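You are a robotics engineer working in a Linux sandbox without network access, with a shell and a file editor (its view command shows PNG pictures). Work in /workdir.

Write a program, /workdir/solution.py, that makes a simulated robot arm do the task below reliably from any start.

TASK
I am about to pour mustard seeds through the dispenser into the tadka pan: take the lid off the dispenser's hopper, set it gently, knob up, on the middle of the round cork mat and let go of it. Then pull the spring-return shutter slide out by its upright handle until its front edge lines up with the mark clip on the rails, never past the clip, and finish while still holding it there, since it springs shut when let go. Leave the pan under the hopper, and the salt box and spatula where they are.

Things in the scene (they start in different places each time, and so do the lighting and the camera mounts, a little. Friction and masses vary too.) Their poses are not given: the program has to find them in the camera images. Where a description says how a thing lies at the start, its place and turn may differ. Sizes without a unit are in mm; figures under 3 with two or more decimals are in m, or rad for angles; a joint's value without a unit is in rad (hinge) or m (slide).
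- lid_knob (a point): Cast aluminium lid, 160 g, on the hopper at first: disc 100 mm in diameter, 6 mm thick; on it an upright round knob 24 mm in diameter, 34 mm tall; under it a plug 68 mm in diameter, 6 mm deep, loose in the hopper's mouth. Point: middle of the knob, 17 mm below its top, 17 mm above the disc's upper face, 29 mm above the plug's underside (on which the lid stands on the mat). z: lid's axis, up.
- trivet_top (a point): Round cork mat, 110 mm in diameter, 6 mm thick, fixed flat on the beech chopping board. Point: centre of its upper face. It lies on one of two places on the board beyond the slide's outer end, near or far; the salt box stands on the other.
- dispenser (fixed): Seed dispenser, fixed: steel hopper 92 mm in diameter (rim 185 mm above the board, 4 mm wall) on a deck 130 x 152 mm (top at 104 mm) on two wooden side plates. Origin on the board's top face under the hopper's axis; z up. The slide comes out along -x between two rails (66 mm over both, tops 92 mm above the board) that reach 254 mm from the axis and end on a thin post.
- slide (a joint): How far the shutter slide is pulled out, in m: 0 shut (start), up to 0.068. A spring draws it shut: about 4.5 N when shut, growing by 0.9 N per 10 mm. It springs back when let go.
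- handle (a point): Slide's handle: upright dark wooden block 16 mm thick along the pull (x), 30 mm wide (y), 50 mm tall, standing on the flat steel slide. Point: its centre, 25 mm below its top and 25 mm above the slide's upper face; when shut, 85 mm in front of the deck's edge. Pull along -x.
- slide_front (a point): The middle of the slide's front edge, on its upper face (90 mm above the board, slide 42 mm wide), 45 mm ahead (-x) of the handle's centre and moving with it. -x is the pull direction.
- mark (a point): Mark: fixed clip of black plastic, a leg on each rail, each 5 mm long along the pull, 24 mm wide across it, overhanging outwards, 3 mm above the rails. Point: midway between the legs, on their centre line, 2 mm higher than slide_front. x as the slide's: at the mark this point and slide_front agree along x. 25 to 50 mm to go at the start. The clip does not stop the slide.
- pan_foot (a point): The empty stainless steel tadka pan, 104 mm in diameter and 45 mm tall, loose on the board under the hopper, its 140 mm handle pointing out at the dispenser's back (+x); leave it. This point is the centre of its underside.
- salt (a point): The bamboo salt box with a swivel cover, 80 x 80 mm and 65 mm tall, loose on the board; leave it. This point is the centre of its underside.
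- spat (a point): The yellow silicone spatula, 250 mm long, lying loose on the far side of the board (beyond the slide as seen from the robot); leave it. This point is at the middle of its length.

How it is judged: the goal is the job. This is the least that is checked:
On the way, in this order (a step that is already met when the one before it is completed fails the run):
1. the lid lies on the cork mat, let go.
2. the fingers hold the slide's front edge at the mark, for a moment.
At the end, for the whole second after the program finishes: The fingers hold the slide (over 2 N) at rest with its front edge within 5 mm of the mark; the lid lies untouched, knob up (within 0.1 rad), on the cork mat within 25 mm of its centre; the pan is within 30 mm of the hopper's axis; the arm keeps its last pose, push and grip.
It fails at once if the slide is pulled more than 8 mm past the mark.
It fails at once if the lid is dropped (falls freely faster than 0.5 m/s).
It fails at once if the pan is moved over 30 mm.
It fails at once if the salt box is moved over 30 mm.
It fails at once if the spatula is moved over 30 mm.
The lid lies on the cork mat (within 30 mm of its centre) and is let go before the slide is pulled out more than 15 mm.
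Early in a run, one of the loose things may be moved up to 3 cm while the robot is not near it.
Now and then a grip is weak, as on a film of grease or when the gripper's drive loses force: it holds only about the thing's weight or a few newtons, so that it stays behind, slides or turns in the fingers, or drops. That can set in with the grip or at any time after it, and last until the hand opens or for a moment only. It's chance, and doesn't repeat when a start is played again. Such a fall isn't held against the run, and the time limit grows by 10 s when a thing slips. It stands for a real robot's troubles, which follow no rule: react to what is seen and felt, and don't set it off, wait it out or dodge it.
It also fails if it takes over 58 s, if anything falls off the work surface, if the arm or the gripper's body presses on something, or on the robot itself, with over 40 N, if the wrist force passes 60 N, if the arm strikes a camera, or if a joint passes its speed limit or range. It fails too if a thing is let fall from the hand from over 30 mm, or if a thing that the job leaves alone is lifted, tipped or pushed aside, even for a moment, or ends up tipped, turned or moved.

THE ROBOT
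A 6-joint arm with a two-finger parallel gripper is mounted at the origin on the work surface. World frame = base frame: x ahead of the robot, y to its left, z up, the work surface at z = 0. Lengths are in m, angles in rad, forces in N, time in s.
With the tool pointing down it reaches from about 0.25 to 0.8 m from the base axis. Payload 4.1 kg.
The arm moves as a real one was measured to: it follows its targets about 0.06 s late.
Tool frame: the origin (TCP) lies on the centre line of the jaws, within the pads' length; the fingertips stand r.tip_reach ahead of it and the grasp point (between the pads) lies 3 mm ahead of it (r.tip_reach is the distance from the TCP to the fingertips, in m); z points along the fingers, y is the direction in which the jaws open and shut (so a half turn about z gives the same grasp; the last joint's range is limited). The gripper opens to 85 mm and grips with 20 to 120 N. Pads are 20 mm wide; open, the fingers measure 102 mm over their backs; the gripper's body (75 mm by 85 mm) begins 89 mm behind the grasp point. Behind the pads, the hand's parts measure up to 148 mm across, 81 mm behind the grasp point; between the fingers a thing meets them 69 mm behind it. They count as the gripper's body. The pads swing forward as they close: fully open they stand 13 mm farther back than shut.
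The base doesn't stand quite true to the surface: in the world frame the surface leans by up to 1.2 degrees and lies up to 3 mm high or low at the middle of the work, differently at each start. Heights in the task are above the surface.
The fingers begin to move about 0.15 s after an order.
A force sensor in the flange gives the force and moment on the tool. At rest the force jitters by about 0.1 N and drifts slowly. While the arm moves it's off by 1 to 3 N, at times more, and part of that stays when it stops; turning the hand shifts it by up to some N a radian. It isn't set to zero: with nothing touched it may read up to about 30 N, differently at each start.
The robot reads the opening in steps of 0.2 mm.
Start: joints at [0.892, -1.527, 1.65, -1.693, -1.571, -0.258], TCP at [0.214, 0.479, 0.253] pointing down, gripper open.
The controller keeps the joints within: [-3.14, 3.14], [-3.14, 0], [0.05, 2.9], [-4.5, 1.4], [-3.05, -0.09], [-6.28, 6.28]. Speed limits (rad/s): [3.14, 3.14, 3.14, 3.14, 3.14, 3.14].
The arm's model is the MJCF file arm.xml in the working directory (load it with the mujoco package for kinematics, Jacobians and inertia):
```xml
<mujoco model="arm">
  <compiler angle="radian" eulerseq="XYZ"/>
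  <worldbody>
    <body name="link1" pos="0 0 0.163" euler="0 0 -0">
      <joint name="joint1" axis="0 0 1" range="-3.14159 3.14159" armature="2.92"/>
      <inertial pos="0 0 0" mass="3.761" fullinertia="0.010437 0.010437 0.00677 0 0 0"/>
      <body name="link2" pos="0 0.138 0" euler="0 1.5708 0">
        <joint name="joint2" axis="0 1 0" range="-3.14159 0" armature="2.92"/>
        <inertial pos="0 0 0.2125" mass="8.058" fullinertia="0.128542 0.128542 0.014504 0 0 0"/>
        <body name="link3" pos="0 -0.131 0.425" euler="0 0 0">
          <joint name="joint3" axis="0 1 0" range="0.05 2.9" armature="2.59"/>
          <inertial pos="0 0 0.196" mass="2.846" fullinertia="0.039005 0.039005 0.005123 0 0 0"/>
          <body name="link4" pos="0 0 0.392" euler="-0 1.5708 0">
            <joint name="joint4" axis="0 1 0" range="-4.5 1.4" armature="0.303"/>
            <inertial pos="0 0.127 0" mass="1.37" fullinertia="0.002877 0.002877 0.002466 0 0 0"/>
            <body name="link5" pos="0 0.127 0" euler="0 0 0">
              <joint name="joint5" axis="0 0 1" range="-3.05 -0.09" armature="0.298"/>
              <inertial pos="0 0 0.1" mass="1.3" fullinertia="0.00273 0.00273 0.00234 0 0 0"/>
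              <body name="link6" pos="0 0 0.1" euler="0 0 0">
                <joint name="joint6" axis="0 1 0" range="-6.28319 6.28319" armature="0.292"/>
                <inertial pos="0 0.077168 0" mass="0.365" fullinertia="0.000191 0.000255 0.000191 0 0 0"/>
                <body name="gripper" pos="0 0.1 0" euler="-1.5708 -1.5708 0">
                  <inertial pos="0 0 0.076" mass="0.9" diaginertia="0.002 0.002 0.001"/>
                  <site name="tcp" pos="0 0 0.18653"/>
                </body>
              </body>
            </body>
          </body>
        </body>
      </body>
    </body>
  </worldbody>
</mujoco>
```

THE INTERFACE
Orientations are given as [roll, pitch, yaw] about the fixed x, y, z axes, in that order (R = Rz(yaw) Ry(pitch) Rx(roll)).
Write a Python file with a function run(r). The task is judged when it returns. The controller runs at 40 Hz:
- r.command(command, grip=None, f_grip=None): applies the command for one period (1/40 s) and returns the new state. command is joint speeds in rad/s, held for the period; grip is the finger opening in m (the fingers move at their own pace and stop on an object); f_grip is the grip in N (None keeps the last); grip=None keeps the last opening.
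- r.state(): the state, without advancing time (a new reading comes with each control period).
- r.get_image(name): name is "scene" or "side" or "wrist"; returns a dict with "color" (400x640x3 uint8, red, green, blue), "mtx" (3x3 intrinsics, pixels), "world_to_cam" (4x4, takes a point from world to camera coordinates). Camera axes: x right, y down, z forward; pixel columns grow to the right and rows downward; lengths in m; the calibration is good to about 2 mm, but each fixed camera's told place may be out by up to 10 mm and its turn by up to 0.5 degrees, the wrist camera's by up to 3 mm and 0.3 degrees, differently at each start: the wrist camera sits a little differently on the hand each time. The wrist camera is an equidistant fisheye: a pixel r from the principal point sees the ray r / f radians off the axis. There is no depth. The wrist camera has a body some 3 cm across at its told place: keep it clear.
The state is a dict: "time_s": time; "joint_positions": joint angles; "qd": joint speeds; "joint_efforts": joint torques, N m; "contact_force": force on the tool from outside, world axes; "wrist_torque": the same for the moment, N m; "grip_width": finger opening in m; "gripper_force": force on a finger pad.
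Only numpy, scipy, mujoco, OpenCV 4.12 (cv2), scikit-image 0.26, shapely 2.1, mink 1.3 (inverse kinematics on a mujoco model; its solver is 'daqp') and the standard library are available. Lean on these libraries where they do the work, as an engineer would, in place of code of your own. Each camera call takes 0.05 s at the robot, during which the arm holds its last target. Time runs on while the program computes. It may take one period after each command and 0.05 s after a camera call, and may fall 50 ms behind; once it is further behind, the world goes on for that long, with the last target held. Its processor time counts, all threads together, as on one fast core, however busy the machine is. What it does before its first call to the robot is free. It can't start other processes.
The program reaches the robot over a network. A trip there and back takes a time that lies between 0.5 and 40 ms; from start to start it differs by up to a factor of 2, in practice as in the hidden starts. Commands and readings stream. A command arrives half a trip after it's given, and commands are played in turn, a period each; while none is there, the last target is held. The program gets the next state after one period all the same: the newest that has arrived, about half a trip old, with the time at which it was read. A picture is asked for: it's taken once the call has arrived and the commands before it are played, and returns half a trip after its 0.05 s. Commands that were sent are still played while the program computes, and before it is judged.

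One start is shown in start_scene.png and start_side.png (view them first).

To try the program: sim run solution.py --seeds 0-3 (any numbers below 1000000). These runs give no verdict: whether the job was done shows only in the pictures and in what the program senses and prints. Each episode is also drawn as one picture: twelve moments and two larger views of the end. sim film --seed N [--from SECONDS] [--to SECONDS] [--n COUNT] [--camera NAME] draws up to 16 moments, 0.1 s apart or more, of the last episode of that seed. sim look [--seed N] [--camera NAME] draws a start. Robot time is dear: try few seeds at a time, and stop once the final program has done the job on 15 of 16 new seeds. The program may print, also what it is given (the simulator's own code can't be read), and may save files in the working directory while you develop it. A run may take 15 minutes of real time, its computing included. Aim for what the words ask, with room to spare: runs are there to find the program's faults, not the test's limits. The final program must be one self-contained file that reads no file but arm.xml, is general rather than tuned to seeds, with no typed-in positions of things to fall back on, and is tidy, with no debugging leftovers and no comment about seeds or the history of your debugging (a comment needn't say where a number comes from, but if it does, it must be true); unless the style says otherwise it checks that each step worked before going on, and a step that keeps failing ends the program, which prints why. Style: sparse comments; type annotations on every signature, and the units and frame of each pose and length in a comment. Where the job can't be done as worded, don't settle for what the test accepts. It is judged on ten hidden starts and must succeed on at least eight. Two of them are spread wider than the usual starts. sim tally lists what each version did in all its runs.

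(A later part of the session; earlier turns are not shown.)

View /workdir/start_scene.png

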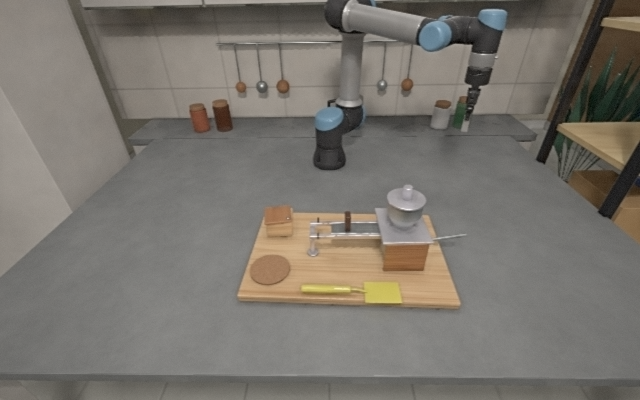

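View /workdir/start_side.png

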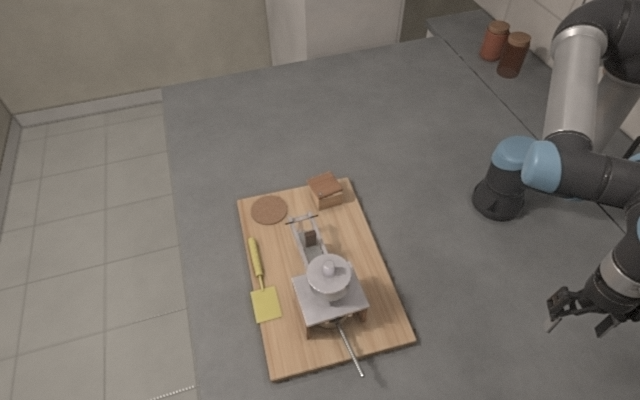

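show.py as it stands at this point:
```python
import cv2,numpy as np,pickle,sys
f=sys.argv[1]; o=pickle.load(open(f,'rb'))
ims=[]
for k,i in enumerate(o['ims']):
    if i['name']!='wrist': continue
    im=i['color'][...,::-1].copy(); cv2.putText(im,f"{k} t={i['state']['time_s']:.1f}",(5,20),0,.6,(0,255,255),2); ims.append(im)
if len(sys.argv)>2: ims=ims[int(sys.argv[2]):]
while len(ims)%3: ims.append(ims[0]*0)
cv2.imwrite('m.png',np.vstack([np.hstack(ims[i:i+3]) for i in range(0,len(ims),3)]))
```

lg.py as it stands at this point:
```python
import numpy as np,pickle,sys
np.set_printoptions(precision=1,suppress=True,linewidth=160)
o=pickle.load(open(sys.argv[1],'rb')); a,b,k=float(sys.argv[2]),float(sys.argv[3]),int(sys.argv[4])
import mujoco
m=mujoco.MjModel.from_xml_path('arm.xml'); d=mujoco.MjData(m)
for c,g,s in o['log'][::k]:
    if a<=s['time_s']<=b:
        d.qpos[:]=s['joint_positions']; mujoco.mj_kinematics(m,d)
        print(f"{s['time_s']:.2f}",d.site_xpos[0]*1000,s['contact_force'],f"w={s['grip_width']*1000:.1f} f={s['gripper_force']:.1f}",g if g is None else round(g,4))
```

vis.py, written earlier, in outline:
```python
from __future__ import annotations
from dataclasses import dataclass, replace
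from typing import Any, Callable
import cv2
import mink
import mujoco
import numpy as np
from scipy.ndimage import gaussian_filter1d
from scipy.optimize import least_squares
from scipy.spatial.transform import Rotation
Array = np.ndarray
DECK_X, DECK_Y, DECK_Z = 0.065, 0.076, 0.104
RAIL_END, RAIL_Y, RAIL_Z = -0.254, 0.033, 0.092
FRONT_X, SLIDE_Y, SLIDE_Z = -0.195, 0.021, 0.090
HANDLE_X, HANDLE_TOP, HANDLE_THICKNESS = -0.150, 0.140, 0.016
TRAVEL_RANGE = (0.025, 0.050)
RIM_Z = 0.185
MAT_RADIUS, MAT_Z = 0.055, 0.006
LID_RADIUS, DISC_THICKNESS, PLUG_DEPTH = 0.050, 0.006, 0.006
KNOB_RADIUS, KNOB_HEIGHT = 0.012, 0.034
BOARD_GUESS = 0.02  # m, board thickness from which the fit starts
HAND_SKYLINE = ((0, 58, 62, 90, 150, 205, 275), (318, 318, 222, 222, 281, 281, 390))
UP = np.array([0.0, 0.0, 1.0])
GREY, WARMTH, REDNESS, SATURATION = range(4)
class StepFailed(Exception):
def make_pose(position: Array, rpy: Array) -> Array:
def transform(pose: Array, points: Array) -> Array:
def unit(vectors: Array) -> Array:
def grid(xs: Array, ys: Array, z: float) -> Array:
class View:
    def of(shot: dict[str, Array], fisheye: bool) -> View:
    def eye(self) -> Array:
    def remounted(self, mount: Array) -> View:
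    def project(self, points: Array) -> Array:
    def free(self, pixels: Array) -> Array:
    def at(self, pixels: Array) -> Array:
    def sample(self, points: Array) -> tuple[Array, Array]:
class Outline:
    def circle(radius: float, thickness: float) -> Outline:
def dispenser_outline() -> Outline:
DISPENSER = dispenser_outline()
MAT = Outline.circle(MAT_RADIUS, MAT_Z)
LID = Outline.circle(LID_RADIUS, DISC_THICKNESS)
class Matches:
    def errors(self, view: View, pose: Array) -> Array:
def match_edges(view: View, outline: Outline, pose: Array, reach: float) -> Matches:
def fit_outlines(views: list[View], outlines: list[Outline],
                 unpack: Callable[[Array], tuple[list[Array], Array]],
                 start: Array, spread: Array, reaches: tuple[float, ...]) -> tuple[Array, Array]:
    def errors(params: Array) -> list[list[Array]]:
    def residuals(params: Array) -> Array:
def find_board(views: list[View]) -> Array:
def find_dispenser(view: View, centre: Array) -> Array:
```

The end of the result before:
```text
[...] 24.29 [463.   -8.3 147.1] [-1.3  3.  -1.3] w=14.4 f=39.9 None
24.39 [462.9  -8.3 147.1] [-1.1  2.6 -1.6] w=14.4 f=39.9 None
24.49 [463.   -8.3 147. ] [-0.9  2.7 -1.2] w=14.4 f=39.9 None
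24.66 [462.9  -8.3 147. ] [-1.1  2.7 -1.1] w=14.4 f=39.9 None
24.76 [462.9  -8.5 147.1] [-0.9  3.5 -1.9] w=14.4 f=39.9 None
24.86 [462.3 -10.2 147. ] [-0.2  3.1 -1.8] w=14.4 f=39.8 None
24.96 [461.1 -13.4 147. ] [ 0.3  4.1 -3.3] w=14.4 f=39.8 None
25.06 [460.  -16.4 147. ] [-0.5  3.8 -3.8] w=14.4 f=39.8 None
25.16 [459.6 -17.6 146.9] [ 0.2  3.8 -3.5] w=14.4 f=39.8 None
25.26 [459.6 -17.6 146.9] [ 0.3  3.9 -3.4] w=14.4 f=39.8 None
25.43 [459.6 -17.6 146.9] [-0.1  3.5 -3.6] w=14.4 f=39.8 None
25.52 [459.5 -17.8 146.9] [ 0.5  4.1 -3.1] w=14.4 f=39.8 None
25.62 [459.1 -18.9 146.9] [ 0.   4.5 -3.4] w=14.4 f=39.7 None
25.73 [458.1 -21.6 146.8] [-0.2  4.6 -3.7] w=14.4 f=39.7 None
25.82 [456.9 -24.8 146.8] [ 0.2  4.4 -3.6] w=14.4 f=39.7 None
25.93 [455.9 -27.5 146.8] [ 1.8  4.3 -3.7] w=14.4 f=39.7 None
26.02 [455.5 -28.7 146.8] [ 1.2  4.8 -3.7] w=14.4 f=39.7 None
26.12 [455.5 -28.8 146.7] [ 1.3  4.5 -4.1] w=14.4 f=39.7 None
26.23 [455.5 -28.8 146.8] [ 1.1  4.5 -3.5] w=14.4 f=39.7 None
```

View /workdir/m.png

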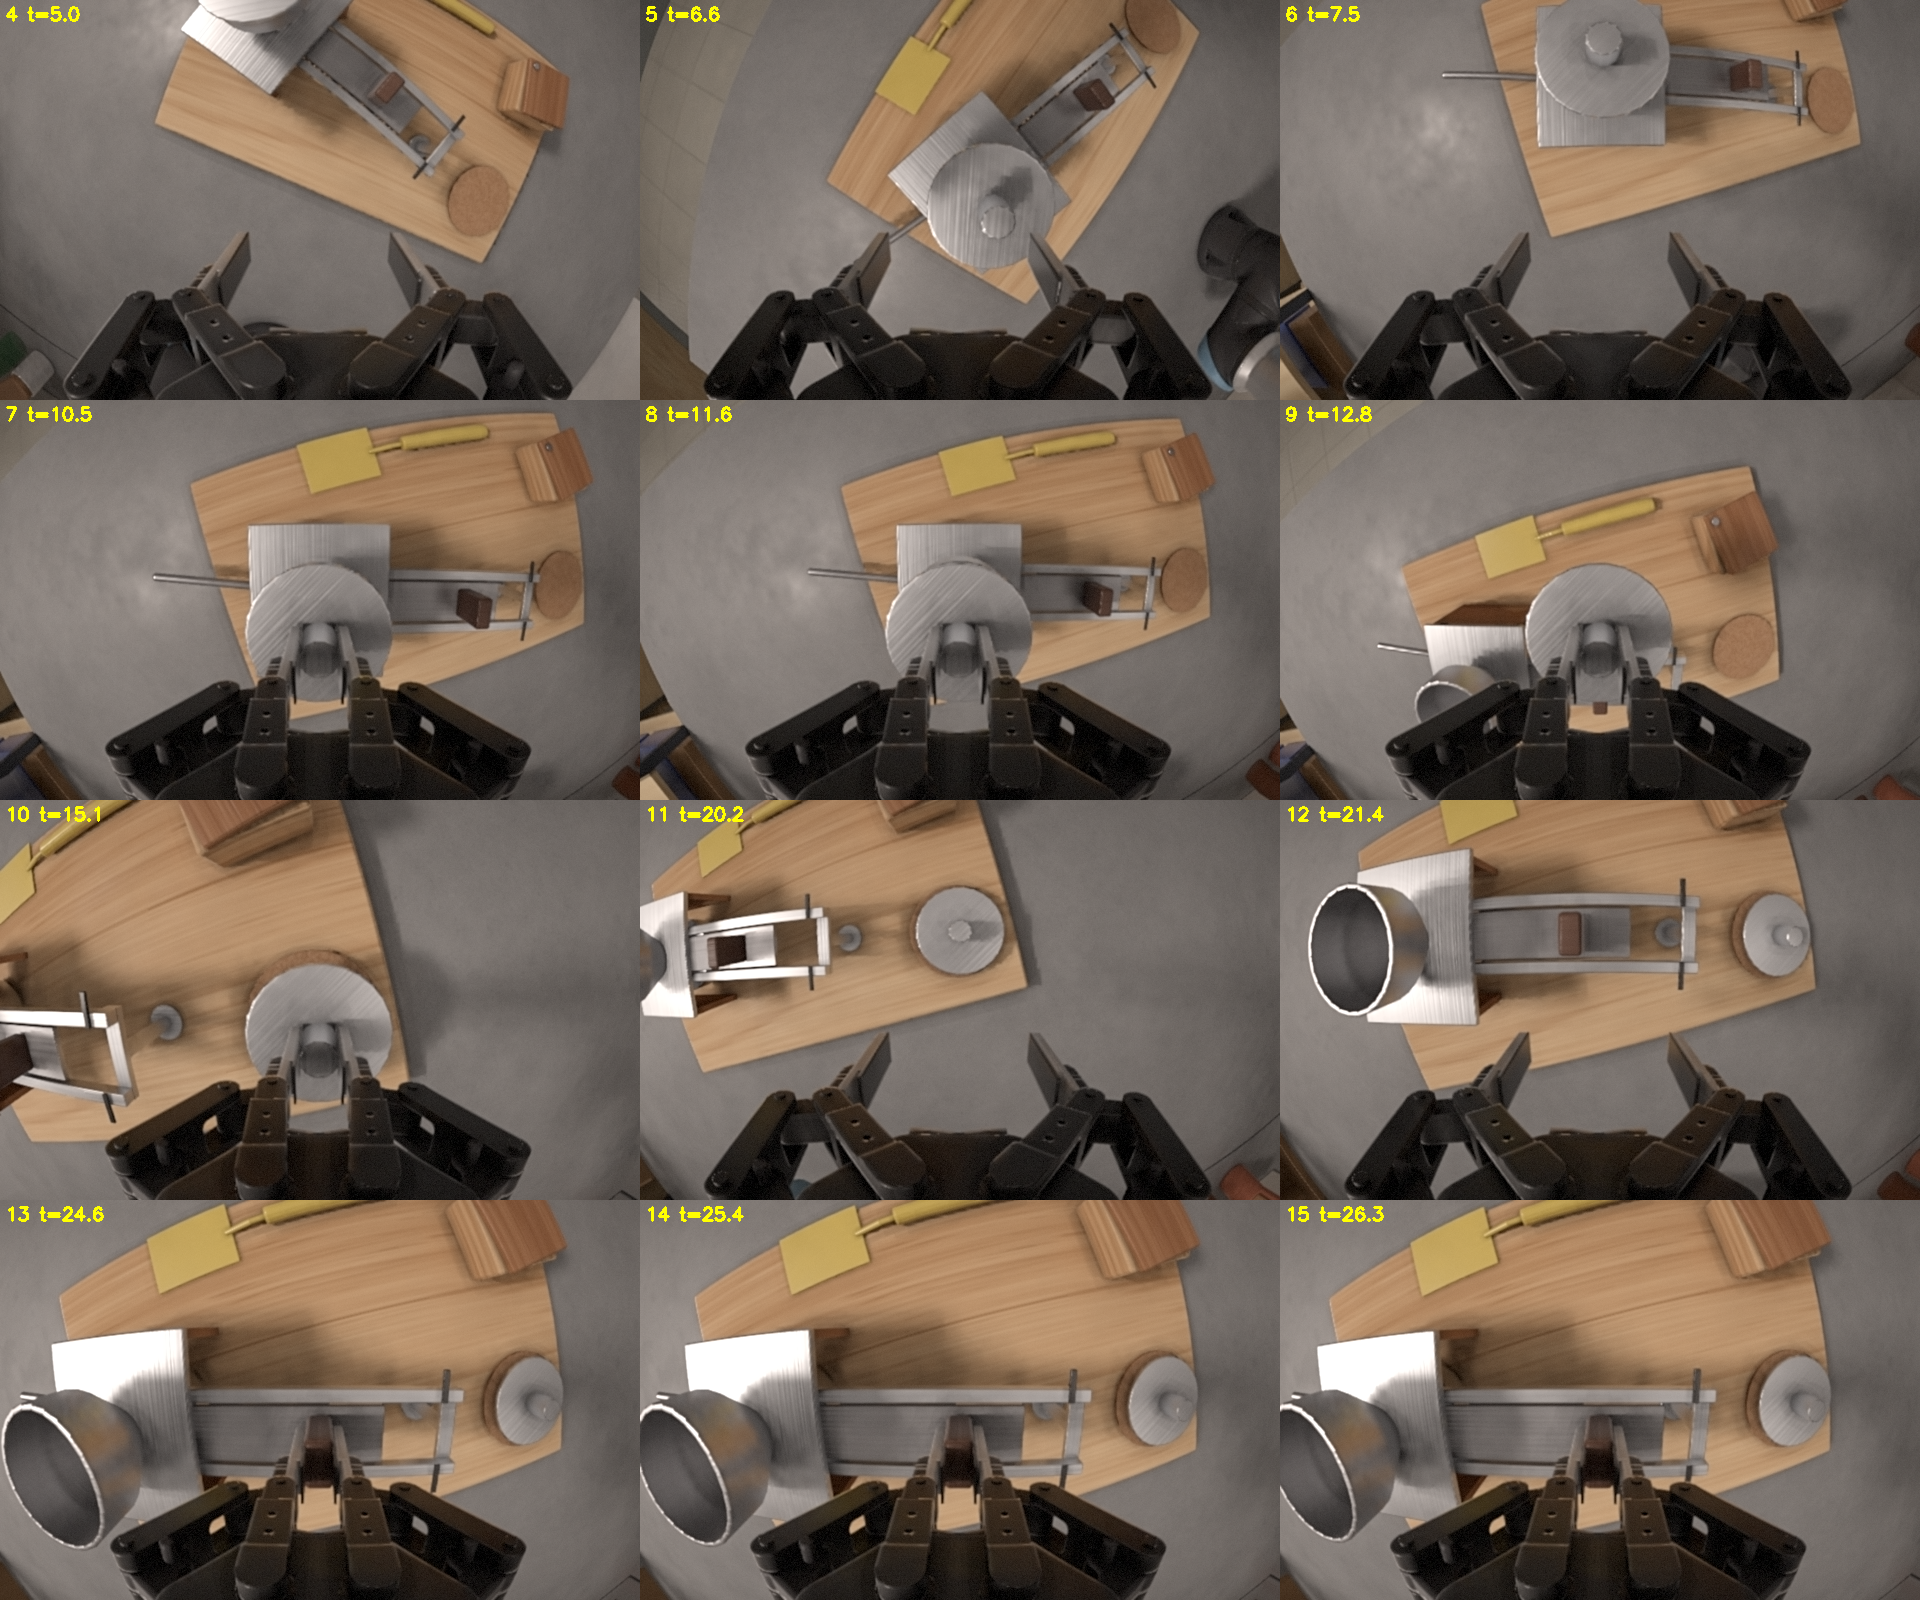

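```bash
cd /workdir; python show.py data/r_1799221690.83.pkl 2; python lg.py data/r_1799221690.83.pkl 9.8 18.4 3 | awk 'NR<18 || NR>44'
```

View /workdir/m.png

```text
9.83 [544.6 -11.3 242.6] [-4.7  1.3 -1.7] w=54.9 f=0.0 None
9.91 [544.7 -11.3 242.3] [-5.3  1.3 -1. ] w=54.9 f=0.0 None
9.98 [544.7 -11.3 242.4] [-4.8  0.9 -0.9] w=54.9 f=0.0 None
10.06 [544.7 -11.3 242.4] [-5.   1.7 -1. ] w=54.9 f=0.0 0.0549
10.13 [544.7 -11.3 242.4] [-5.2  1.4 -1. ] w=54.9 f=0.0 0.0475
10.21 [544.8 -11.3 242.4] [-4.8  1.4 -1. ] w=54.9 f=0.0 0.04
10.28 [544.7 -11.3 242.4] [-5.   1.3 -1. ] w=48.8 f=0.0 0.0325
10.36 [544.7 -11.3 242.4] [-4.8  1.3 -1.4] w=41.3 f=0.0 0.025
10.43 [544.7 -11.3 242.4] [-5.6  1.4 -1.1] w=33.9 f=0.0 0.0175
10.51 [544.7 -11.3 242.4] [-6.   1.6  0. ] w=26.2 f=1.1 0.01
10.58 [544.9 -11.3 242.7] [-5.4  2.   2. ] w=21.6 f=40.6 0.0025
10.66 [544.9 -11.3 242.7] [-5.1  1.9  2. ] w=21.6 f=40.6 None
10.73 [544.9 -11.3 242.7] [-4.9  1.8  2.1] w=21.6 f=40.6 None
10.81 [544.9 -11.3 242.7] [-5.5  1.6  1.7] w=21.6 f=40.6 None
10.88 [544.9 -11.3 242.7] [-5.6  1.8  2. ] w=21.6 f=40.6 None
10.96 [544.9 -11.3 242.7] [-5.4  2.   2.1] w=21.6 f=40.6 None
11.03 [544.9 -11.3 242.7] [-5.3  2.   2. ] w=21.6 f=40.6 None
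13.26 [ 467.5 -180.   282.8] [-5.1  2.4 -2.9] w=20.9 f=46.2 None
13.33 [ 467.5 -179.8  282.8] [-5.5  2.5 -2.8] w=20.9 f=46.2 None
13.47 [ 467.6 -179.8  282.8] [-4.8  2.5 -2.6] w=20.9 f=46.2 None
13.55 [ 467.6 -180.   282.6] [-4.9  2.6 -2.7] w=20.9 f=46.2 None
13.62 [ 467.6 -182.7  281.4] [-5.7  4.6 -3. ] w=20.9 f=46.2 None
13.70 [ 467.6 -190.5  277.4] [-5.9  4.3 -2.5] w=20.9 f=46.2 None
13.78 [ 467.4 -204.6  270.2] [-6.3  3.1 -2.8] w=20.9 f=46.2 None
13.85 [ 467.2 -224.2  260. ] [-5.1  2.1 -2.5] w=20.9 f=46.2 None
13.93 [ 466.8 -247.6  247.8] [-5.7  2.2 -2.7] w=20.9 f=46.2 None
14.00 [ 466.4 -272.4  234.8] [-5.7  3.2 -1.9] w=20.9 f=46.2 None
14.07 [ 466.  -295.8  222.5] [-3.4  3.5 -4.3] w=20.9 f=46.2 None
14.15 [ 465.6 -315.3  212.2] [-4.2  2.1 -3.7] w=20.9 f=46.2 None
14.22 [ 465.3 -329.2  204.9] [-5.5  0.4 -3.8] w=20.9 f=46.2 None
14.30 [ 465.2 -336.9  200.8] [-6.1  0.7 -4.5] w=20.9 f=46.2 None
14.38 [ 465.2 -339.4  199.6] [-5.4  1.5 -3. ] w=20.9 f=46.2 None
14.45 [ 465.3 -339.6  199.4] [-5.2  1.6 -2. ] w=20.9 f=46.2 None
14.53 [ 465.5 -339.7  196.1] [-5.1  1.1  0.3] w=20.9 f=46.3 None
14.60 [ 465.6 -339.8  186.2] [-5.7  0.5 -0.9] w=20.9 f=46.3 None
14.68 [ 465.5 -339.7  169.9] [-6.   2.3 -2.1] w=20.9 f=46.3 None
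14.75 [ 465.3 -339.6  149.7] [-4.7  1.2 -3. ] w=20.9 f=46.3 None
14.82 [ 465.  -339.5  129.5] [-5.2  0.  -4.2] w=20.9 f=46.3 None
14.90 [ 464.8 -339.3  113.1] [-4.4  1.9 -6. ] w=20.9 f=46.3 None
14.97 [ 464.6 -339.2  103.1] [-5.1  1.8 -4.7] w=20.9 f=46.3 None
15.05 [ 464.6 -339.3   99.7] [-5.3  0.6 -3.9] w=20.9 f=46.3 None
15.12 [ 464.8 -339.4   99.6] [-5.2  1.1 -2.9] w=20.9 f=46.3 None
15.20 [ 464.9 -339.5   99.8] [-5.2  0.8 -2.7] w=20.9 f=46.3 None
15.33 [ 464.9 -339.5   99.9] [-5.1  1.  -3.1] w=20.9 f=46.3 None
15.41 [ 464.9 -339.5   99.9] [-5.3  1.2 -2.9] w=20.9 f=46.3 None
15.48 [ 464.9 -339.5   99.9] [-5.6  1.1 -2.9] w=20.9 f=46.3 None
15.56 [ 464.9 -339.5   99.7] [-5.2  0.8 -2.8] w=20.9 f=46.3 None
15.63 [ 464.9 -339.5   98.6] [-5.6  1.3 -2.4] w=20.9 f=46.3 None
15.71 [ 464.9 -339.5   97.5] [-5.7  1.  -2.5] w=20.9 f=46.3 None
15.78 [ 464.9 -339.5   96.3] [-5.8  1.3 -2.1] w=20.9 f=46.3 None
15.86 [ 464.9 -339.5   95.2] [-5.7  1.  -2.1] w=20.9 f=46.3 None
15.93 [ 464.8 -339.5   94.1] [-5.1  1.8 -2.9] w=20.9 f=46.3 None
16.01 [ 464.9 -339.5   93. ] [-5.4  1.1 -3.1] w=20.9 f=46.3 None
16.08 [ 464.8 -339.5   91.9] [-5.8  1.4 -2.7] w=20.9 f=46.3 None
16.16 [ 464.8 -339.5   90.7] [-5.8  1.6 -2.8] w=20.9 f=46.3 None
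16.23 [ 464.8 -339.5   89.7] [-6.8  1.3 -3. ] w=20.9 f=46.3 None
16.31 [ 464.8 -339.5   88.5] [-5.8  0.8 -3.3] w=20.9 f=46.3 None
16.38 [ 464.8 -339.5   87.5] [-5.7  1.2 -3. ] w=20.9 f=46.3 None
16.46 [ 464.8 -339.5   86.3] [-5.6  1.5 -2.6] w=20.9 f=46.3 None
16.53 [ 464.8 -339.5   85.2] [-5.   1.6 -2.9] w=20.9 f=46.3 None
16.61 [ 464.8 -339.5   84.1] [-4.6  1.3 -2.8] w=20.9 f=46.3 None
16.68 [ 464.8 -339.5   83. ] [-4.8  1.3 -2.2] w=20.9 f=46.3 None
16.76 [ 464.8 -339.5   81.9] [-5.   1.5 -3. ] w=20.9 f=46.3 None
16.83 [ 464.8 -339.5   80.8] [-5.7  1.2 -2.5] w=20.9 f=46.3 None
16.91 [ 464.7 -339.5   79.6] [-5.9  0.9 -2.5] w=20.9 f=46.3 None
16.98 [ 464.8 -339.5   78.5] [-6.   1.2 -2.1] w=20.9 f=46.3 None
17.06 [ 464.8 -339.5   77.4] [-6.6  4.8  5. ] w=20.9 f=47.2 None
17.13 [ 465.  -339.8   77.3] [-8.   4.2 10.1] w=20.9 f=47.5 None
17.21 [ 465.1 -339.8   77.3] [-7.8  4.1  8.1] w=20.9 f=47.4 0.0221
17.28 [ 465.  -339.8   77.3] [-7.5  4.3  8.6] w=20.9 f=47.3 0.0258
17.36 [ 465.  -339.8   77.2] [-5.8  2.4  1.7] w=21.7 f=31.7 0.0295
17.43 [ 464.9 -339.7   76.8] [-5.7  1.6 -1.3] w=25.4 f=0.0 0.0331
17.51 [ 464.8 -339.6   76.7] [-5.   1.8 -0.6] w=29.1 f=0.0 0.0368
17.58 [ 464.8 -339.6   76.7] [-5.   2.  -0.9] w=32.7 f=0.0 0.0405
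17.66 [ 464.8 -339.6   76.6] [-4.8  2.  -0.9] w=36.4 f=0.0 0.0441
17.73 [ 464.8 -339.6   76.7] [-4.7  1.8 -0.7] w=40.0 f=0.0 0.0478
17.81 [ 464.8 -339.6   76.7] [-4.6  1.9 -0.6] w=43.7 f=0.0 0.0515
17.88 [ 464.8 -339.6   76.7] [-5.1  1.9 -1. ] w=47.3 f=0.0 0.0551
17.96 [ 464.8 -339.6   76.7] [-4.7  1.9 -1. ] w=51.0 f=0.0 0.0588
18.03 [ 464.8 -339.6   76.7] [-5.   2.2 -1. ] w=54.6 f=0.0 None
18.11 [ 464.8 -339.6   76.7] [-4.9  2.1 -0.8] w=58.3 f=0.0 None
18.18 [ 464.8 -339.6   76.7] [-5.4  1.5 -0.8] w=59.9 f=0.0 None
18.26 [ 464.8 -339.6   76.7] [-4.8  1.7 -0.8] w=59.9 f=0.0 None
18.33 [ 464.8 -339.6   76.7] [-4.8  1.7 -1.3] w=59.9 f=0.0 None
```

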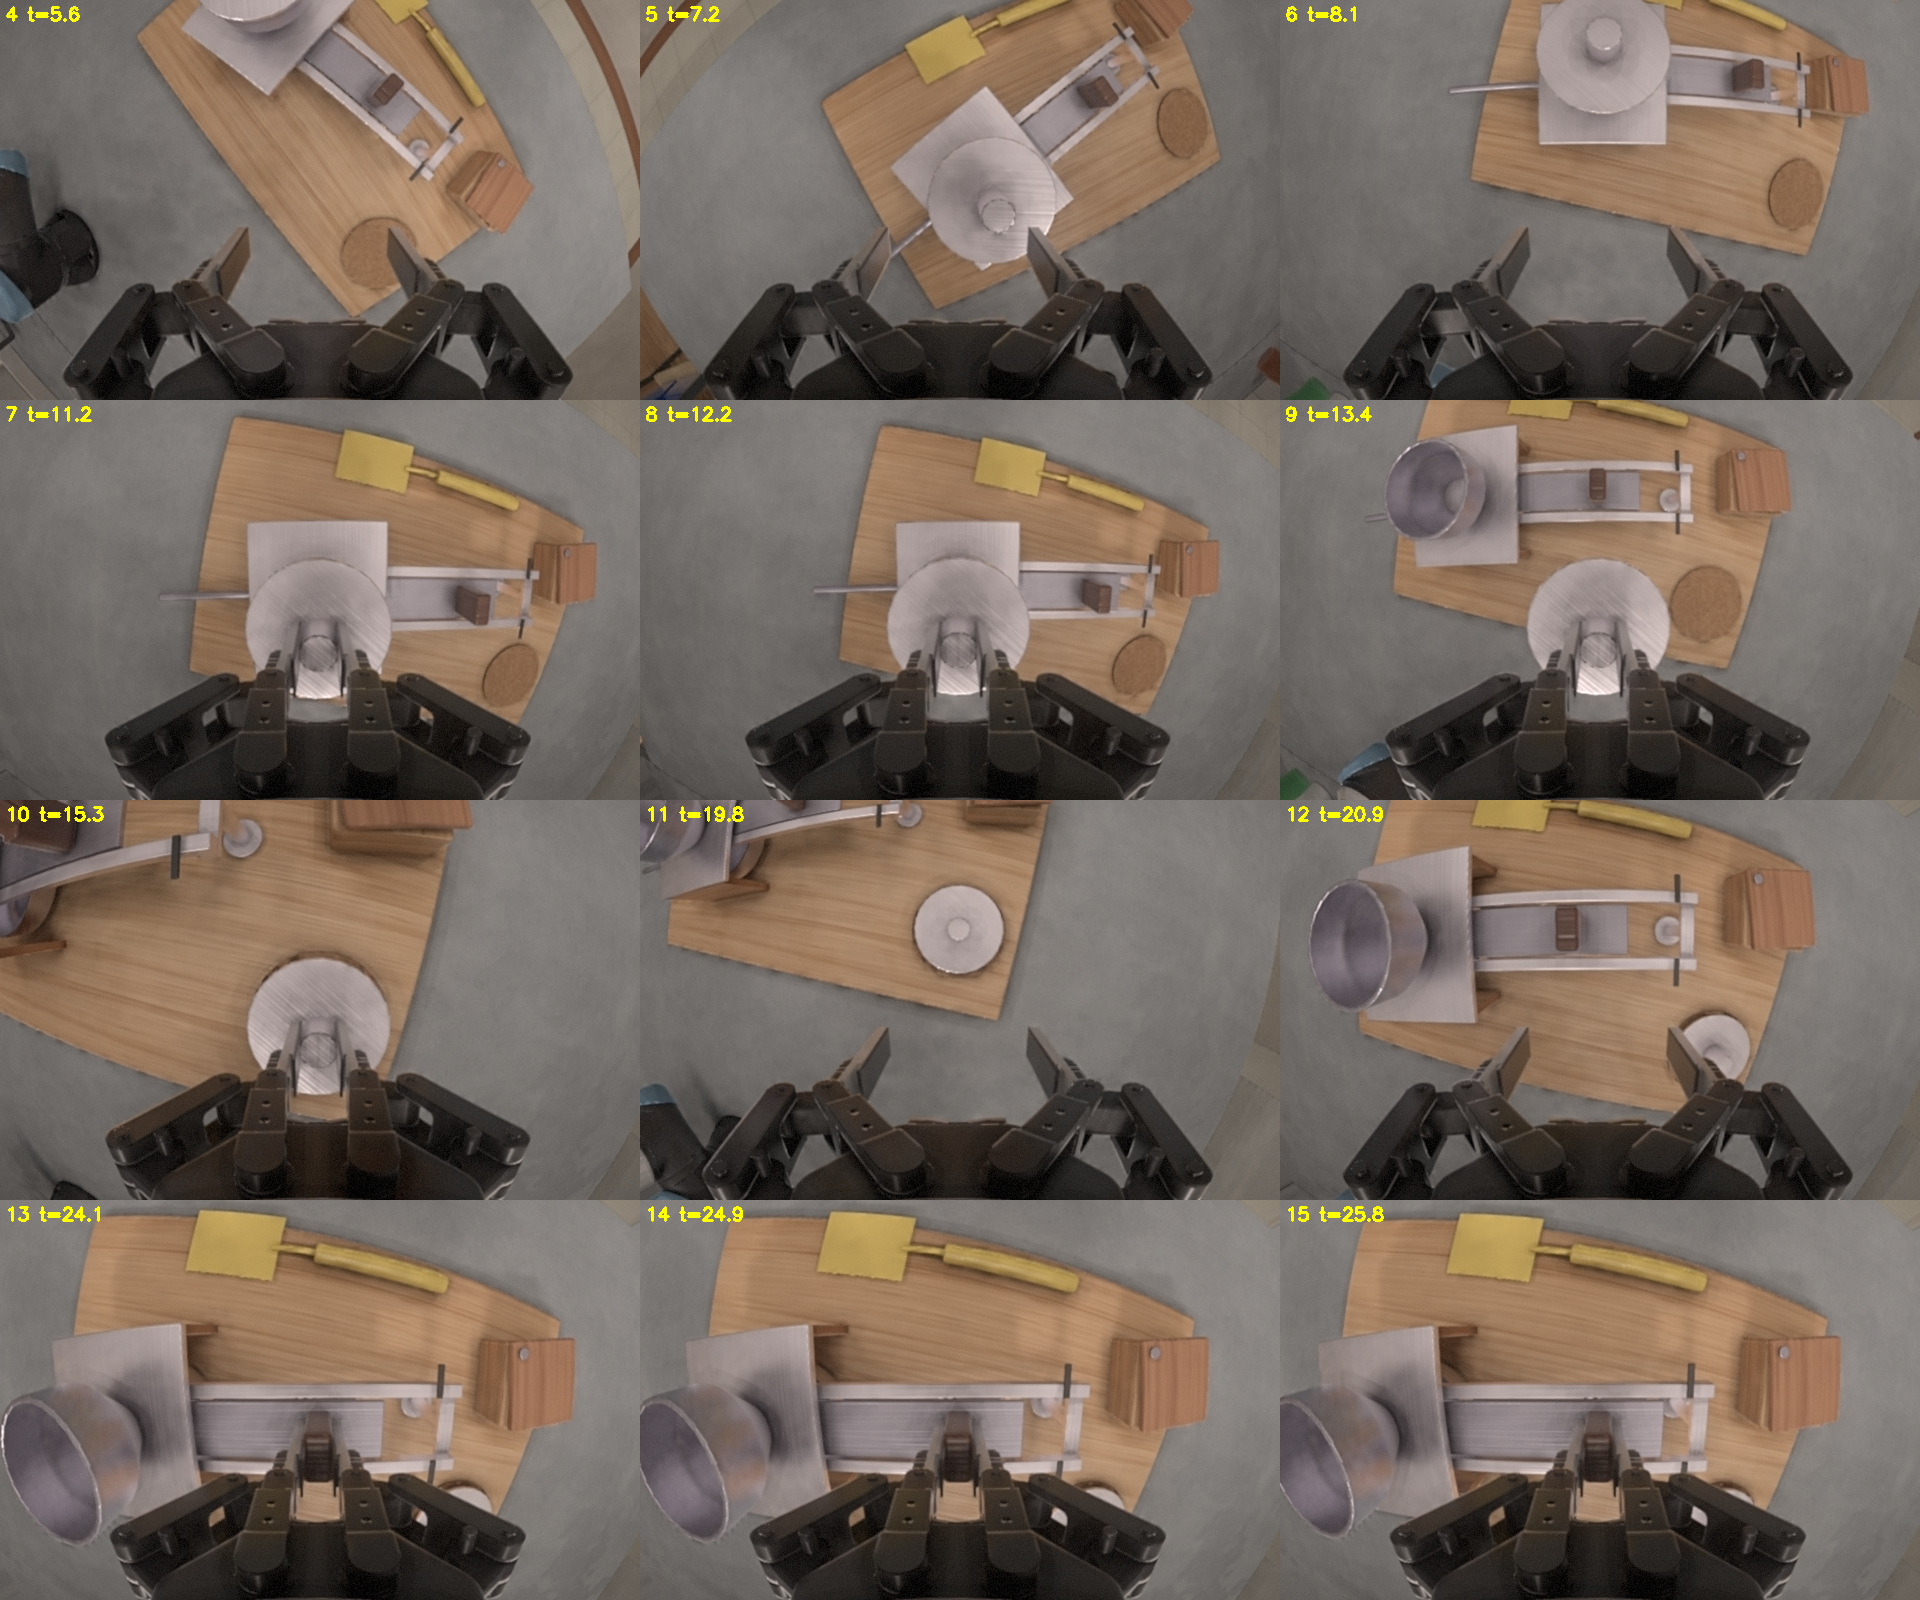

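```bash
cd /workdir; python lg.py data/r_1799221690.83.pkl 11.0 12.9 1; python lg.py data/r_1799221690.83.pkl 22.8 26 5
```

```text
11.01 [544.9 -11.3 242.7] [-5.5  2.1  1.9] w=21.6 f=40.6 None
11.03 [544.9 -11.3 242.7] [-5.3  2.   2. ] w=21.6 f=40.6 None
11.06 [544.9 -11.3 242.7] [-5.2  2.1  1.9] w=21.6 f=40.6 None
11.08 [544.9 -11.3 242.7] [-5.4  2.1  2.1] w=21.6 f=40.6 None
11.11 [544.9 -11.3 242.7] [-5.3  1.8  1.7] w=21.6 f=40.6 None
11.20 [544.9 -11.3 242.7] [-5.2  2.   1.5] w=21.6 f=40.6 None
11.22 [544.9 -11.3 242.7] [-5.4  1.9  1.8] w=21.6 f=40.6 None
11.25 [544.9 -11.3 242.7] [-4.7  2.   0.8] w=21.6 f=40.6 None
11.28 [544.8 -11.3 242.8] [-4.9  1.8 -0.2] w=21.6 f=40.5 None
11.30 [544.8 -11.3 242.8] [-5.5  1.7 -2.9] w=21.6 f=40.2 None
11.32 [544.7 -11.3 243. ] [-5.4  1.7 -3.9] w=21.6 f=40.2 None
11.35 [544.6 -11.3 243.3] [-5.7  1.5 -4. ] w=21.6 f=40.2 None
11.38 [544.6 -11.2 243.9] [-6.3  2.5 -3.5] w=21.6 f=40.2 None
11.40 [544.6 -11.3 244.7] [-5.4  2.2 -4.2] w=21.6 f=40.2 None
11.43 [544.6 -11.2 245.8] [-5.4  1.8 -3.8] w=21.6 f=40.2 None
11.45 [544.6 -11.2 247.1] [-4.7  2.5 -4.2] w=21.6 f=40.2 None
11.47 [544.6 -11.2 248.7] [-4.5  2.4 -4.5] w=21.6 f=40.2 None
11.50 [544.6 -11.2 250.4] [-4.   1.5 -4.9] w=21.6 f=40.2 None
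11.53 [544.6 -11.2 252.3] [-5.4  1.5 -5.6] w=21.6 f=40.2 None
11.55 [544.7 -11.2 254.4] [-5.3  1.9 -4.4] w=21.6 f=40.2 None
11.57 [544.7 -11.2 256.6] [-5.5  1.4 -5.2] w=21.6 f=40.2 None
11.60 [544.7 -11.3 258.8] [-5.6  1.6 -4.7] w=21.6 f=40.2 None
11.62 [544.7 -11.2 261.2] [-5.3  1.2 -4.5] w=21.6 f=40.2 None
11.65 [544.8 -11.2 263.5] [-4.7  1.8 -4.1] w=21.6 f=40.2 None
11.68 [544.8 -11.3 265.8] [-4.4  1.3 -3.7] w=21.6 f=40.2 None
11.70 [544.8 -11.3 268.1] [-5.3  1.8 -4.3] w=21.6 f=40.2 None
11.72 [544.8 -11.2 270.3] [-4.7  2.1 -3.5] w=21.6 f=40.2 None
11.75 [544.9 -11.2 272.4] [-5.   2.1 -3.6] w=21.6 f=40.2 None
11.78 [544.9 -11.3 274.3] [-5.1  1.8 -3.9] w=21.6 f=40.2 None
11.80 [544.9 -11.2 276. ] [-4.7  1.6 -2.9] w=21.6 f=40.2 None
11.82 [544.9 -11.2 277.5] [-5.6  1.6 -2.9] w=21.6 f=40.2 None
11.85 [544.9 -11.3 278.9] [-5.5  0.9 -2.5] w=21.6 f=40.2 None
11.88 [544.9 -11.2 279.9] [-6.3  0.7 -2.7] w=21.6 f=40.2 None
11.90 [545.  -11.3 280.8] [-5.7  0.9 -2.6] w=21.6 f=40.2 None
11.93 [544.9 -11.3 281.5] [-5.7  1.2 -2.2] w=21.6 f=40.2 None
11.95 [545.  -11.3 281.9] [-5.6  1.6 -2.9] w=21.6 f=40.2 None
11.97 [544.9 -11.3 282.2] [-4.7  1.9 -3.7] w=21.6 f=40.2 None
12.00 [544.9 -11.3 282.3] [-5.1  1.5 -3.5] w=21.6 f=40.2 None
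12.03 [544.9 -11.3 282.4] [-5.3  1.6 -4. ] w=21.6 f=40.2 None
12.05 [544.9 -11.3 282.4] [-5.3  1.5 -3.5] w=21.6 f=40.1 None
12.07 [544.9 -11.3 282.3] [-5.3  1.8 -3.6] w=21.6 f=40.1 None
12.10 [544.9 -11.3 282.3] [-5.2  1.5 -4. ] w=21.9 f=35.4 None
12.12 [544.9 -11.3 282.3] [-5.2  1.9 -3.2] w=23.2 f=10.8 None
12.15 [544.9 -11.3 282.3] [-5.1  1.5 -3. ] w=23.2 f=10.1 None
12.18 [544.9 -11.2 282.3] [-5.2  2.2 -4. ] w=20.9 f=46.4 None
12.26 [544.9 -11.2 282.2] [-4.9  2.4 -3.9] w=20.9 f=46.2 None
12.28 [544.9 -11.3 282.2] [-5.2  2.  -3.8] w=20.9 f=46.2 None
12.31 [544.9 -11.4 282.2] [-4.8  1.8 -4. ] w=20.9 f=46.2 None
12.33 [544.8 -11.5 282.3] [-5.   2.6 -3.4] w=20.9 f=46.2 None
12.36 [544.6 -11.9 282.2] [-4.6  2.7 -3.2] w=20.9 f=46.2 None
12.38 [544.2 -12.7 282.3] [-4.7  2.4 -2.1] w=20.9 f=46.2 None
12.41 [543.7 -13.9 282.2] [-4.7  3.  -3.7] w=20.9 f=46.2 None
12.43 [542.8 -15.6 282.2] [-5.4  2.2 -3.6] w=20.9 f=46.2 None
12.46 [541.7 -18.  282.2] [-4.   3.1 -3.5] w=20.9 f=46.2 None
12.48 [540.3 -21.  282.2] [-5.2  3.5 -3.7] w=20.9 f=46.2 None
12.51 [538.6 -24.7 282.3] [-3.9  2.6 -3.1] w=20.9 f=46.2 None
12.53 [536.7 -29.1 282.2] [-4.5  1.6 -3.5] w=20.9 f=46.2 None
12.56 [534.4 -34.1 282.3] [-5.1  2.8 -3.8] w=20.9 f=46.2 None
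12.58 [531.8 -39.7 282.3] [-3.8  3.8 -3.8] w=20.9 f=46.2 None
12.61 [528.9 -46.  282.3] [-3.9  4.2 -3.3] w=20.9 f=46.2 None
12.63 [525.9 -52.7 282.3] [-3.9  3.4 -2.7] w=20.9 f=46.2 None
12.66 [522.6 -59.9 282.4] [-4.4  3.1 -2.9] w=20.9 f=46.2 None
12.68 [519.1 -67.5 282.4] [-2.3  3.4 -3.3] w=20.9 f=46.2 None
12.71 [515.5 -75.4 282.4] [-4.6  2.7 -3.7] w=20.9 f=46.2 None
12.73 [511.8 -83.5 282.5] [-5.6  3.4 -4. ] w=20.9 f=46.2 None
12.76 [508.  -91.8 282.5] [-5.9  2.9 -2.4] w=20.9 f=46.2 None
12.78 [ 504.2 -100.1  282.5] [-4.4  2.  -2.9] w=20.9 f=46.2 None
12.81 [ 500.4 -108.3  282.6] [-3.7  1.6 -2.8] w=20.9 f=46.2 None
12.83 [ 496.7 -116.4  282.6] [-4.1  1.7 -4.2] w=20.9 f=46.2 None
12.86 [ 493.1 -124.3  282.6] [-5.7  2.5 -3.1] w=20.9 f=46.2 None
12.88 [ 489.6 -131.9  282.7] [-4.4  1.5 -3.1] w=20.9 f=46.2 None
22.88 [ 575.  -159.7  149.4] [-5.4  1.5 -1.3] w=40.5 f=0.0 0.0325
23.00 [ 575.  -159.7  149.4] [-5.2  1.9 -1.3] w=34.2 f=0.0 0.0262
23.12 [ 575.  -159.7  149.4] [-5.2  1.7 -1.2] w=27.9 f=0.0 0.02
23.25 [ 575.  -159.7  149.4] [-5.6  1.6 -0.9] w=21.7 f=0.0 0.0137
23.38 [ 574.9 -159.2  149.5] [-8.8  5.8  4.6] w=15.6 f=10.4 0.0075
23.50 [ 575.  -159.2  149.7] [-9.1  5.9  4.2] w=14.6 f=39.3 0.0012
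23.62 [ 575.  -159.3  149.7] [-9.   5.5  4.5] w=14.6 f=39.3 None
23.75 [ 575.  -159.3  149.7] [-8.9  5.6  3.9] w=14.6 f=39.3 None
23.88 [ 575.  -159.3  149.7] [-8.9  5.5  4.3] w=14.6 f=39.3 None
24.00 [ 575.  -159.3  149.7] [-8.8  5.4  4.2] w=14.6 f=39.3 None
24.19 [ 575.  -159.3  149.7] [-8.7  6.   4.2] w=14.6 f=39.3 None
24.32 [ 575.3 -161.   149.7] [-9.2  6.8  3.9] w=14.6 f=39.3 None
24.44 [ 576.1 -165.   149.7] [-9.6  6.7  3.6] w=14.6 f=39.3 None
24.57 [ 576.8 -168.3  149.7] [-9.3  7.4  4.6] w=14.6 f=39.4 None
24.69 [ 577.  -169.   149.7] [-9.   7.7  4.5] w=14.6 f=39.4 None
24.82 [ 577.  -169.   149.7] [-8.7  7.2  4.3] w=14.6 f=39.3 None
25.00 [ 577.  -169.1  149.7] [-9.7  7.8  4.9] w=14.6 f=39.3 None
25.12 [ 577.3 -170.9  149.7] [-9.1  7.7  4.3] w=14.6 f=39.3 None
25.25 [ 578.1 -174.8  149.7] [-10.9   8.2   4.2] w=14.6 f=39.4 None
25.38 [ 579.  -178.7  149.7] [-10.5   7.6   5.1] w=14.6 f=39.4 None
25.50 [ 579.4 -180.5  149.7] [-10.    7.6   4.6] w=14.6 f=39.4 None
25.62 [ 579.4 -180.7  149.7] [-9.6  7.8  4.9] w=14.6 f=39.4 None
```

```bash
cd /workdir; cat > t3.py <<'E'
from vis import *
import pickle,glob
np.set_printoptions(precision=4,suppress=True,linewidth=160)
P={'data/r_1799221689.52.pkl':[0.5153,0.1352,0.0233,0.0003,-0.01,1.2207,0.,0.0032,0.0008,-0.0001,0.001,-0.0013],
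'data/r_1799221689.25.pkl':[0.5214,0.0599,0.0203,-0.0061,-0.0051,1.3826,-0.0011,0.0012,0.0003,-0.0001,0.0001,-0.0033],
'data/r_1799221690.83.pkl':[0.5437,-0.0109,0.0244,0.0045,0.0001,1.7745,-0.0016,0.0003,0.0001,-0.0007,0.0015,-0.0049]}
rows=[]
for f,p in P.items():
    p=np.array(p);o=pickle.load(open(f,'rb')); D=make_pose(p[:3],p[3:6]); row=[]
    for k in (12,13,15):
        v=View.of(o['ims'][k],True).remounted(p[6:])
        xs=np.arange(-0.27,-0.17,0.0002); ys=np.arange(-0.06,0.06,0.0002)
        uv=v.project(transform(D,grid(xs,ys,0.091))).astype('f4')
        t=cv2.remap(o['ims'][k]['color'],uv,None,cv2.INTER_CUBIC)[...,::-1].copy()
        for x in (-.254,-.245,-.22,-.195): cv2.line(t,(0,int((x+.27)/.0002)),(600,int((x+.27)/.0002)),(0,255,0),1)
        for y in (-.05,-.033,-.021,.021,.033,.05): cv2.line(t,(int((y+.06)/.0002),0),(int((y+.06)/.0002),40),(0,255,0),1)
        row.append(t)
    rows.append(np.hstack(row))
cv2.imwrite('m.png',np.vstack(rows))
E
python t3.py
```

View /workdir/m.png

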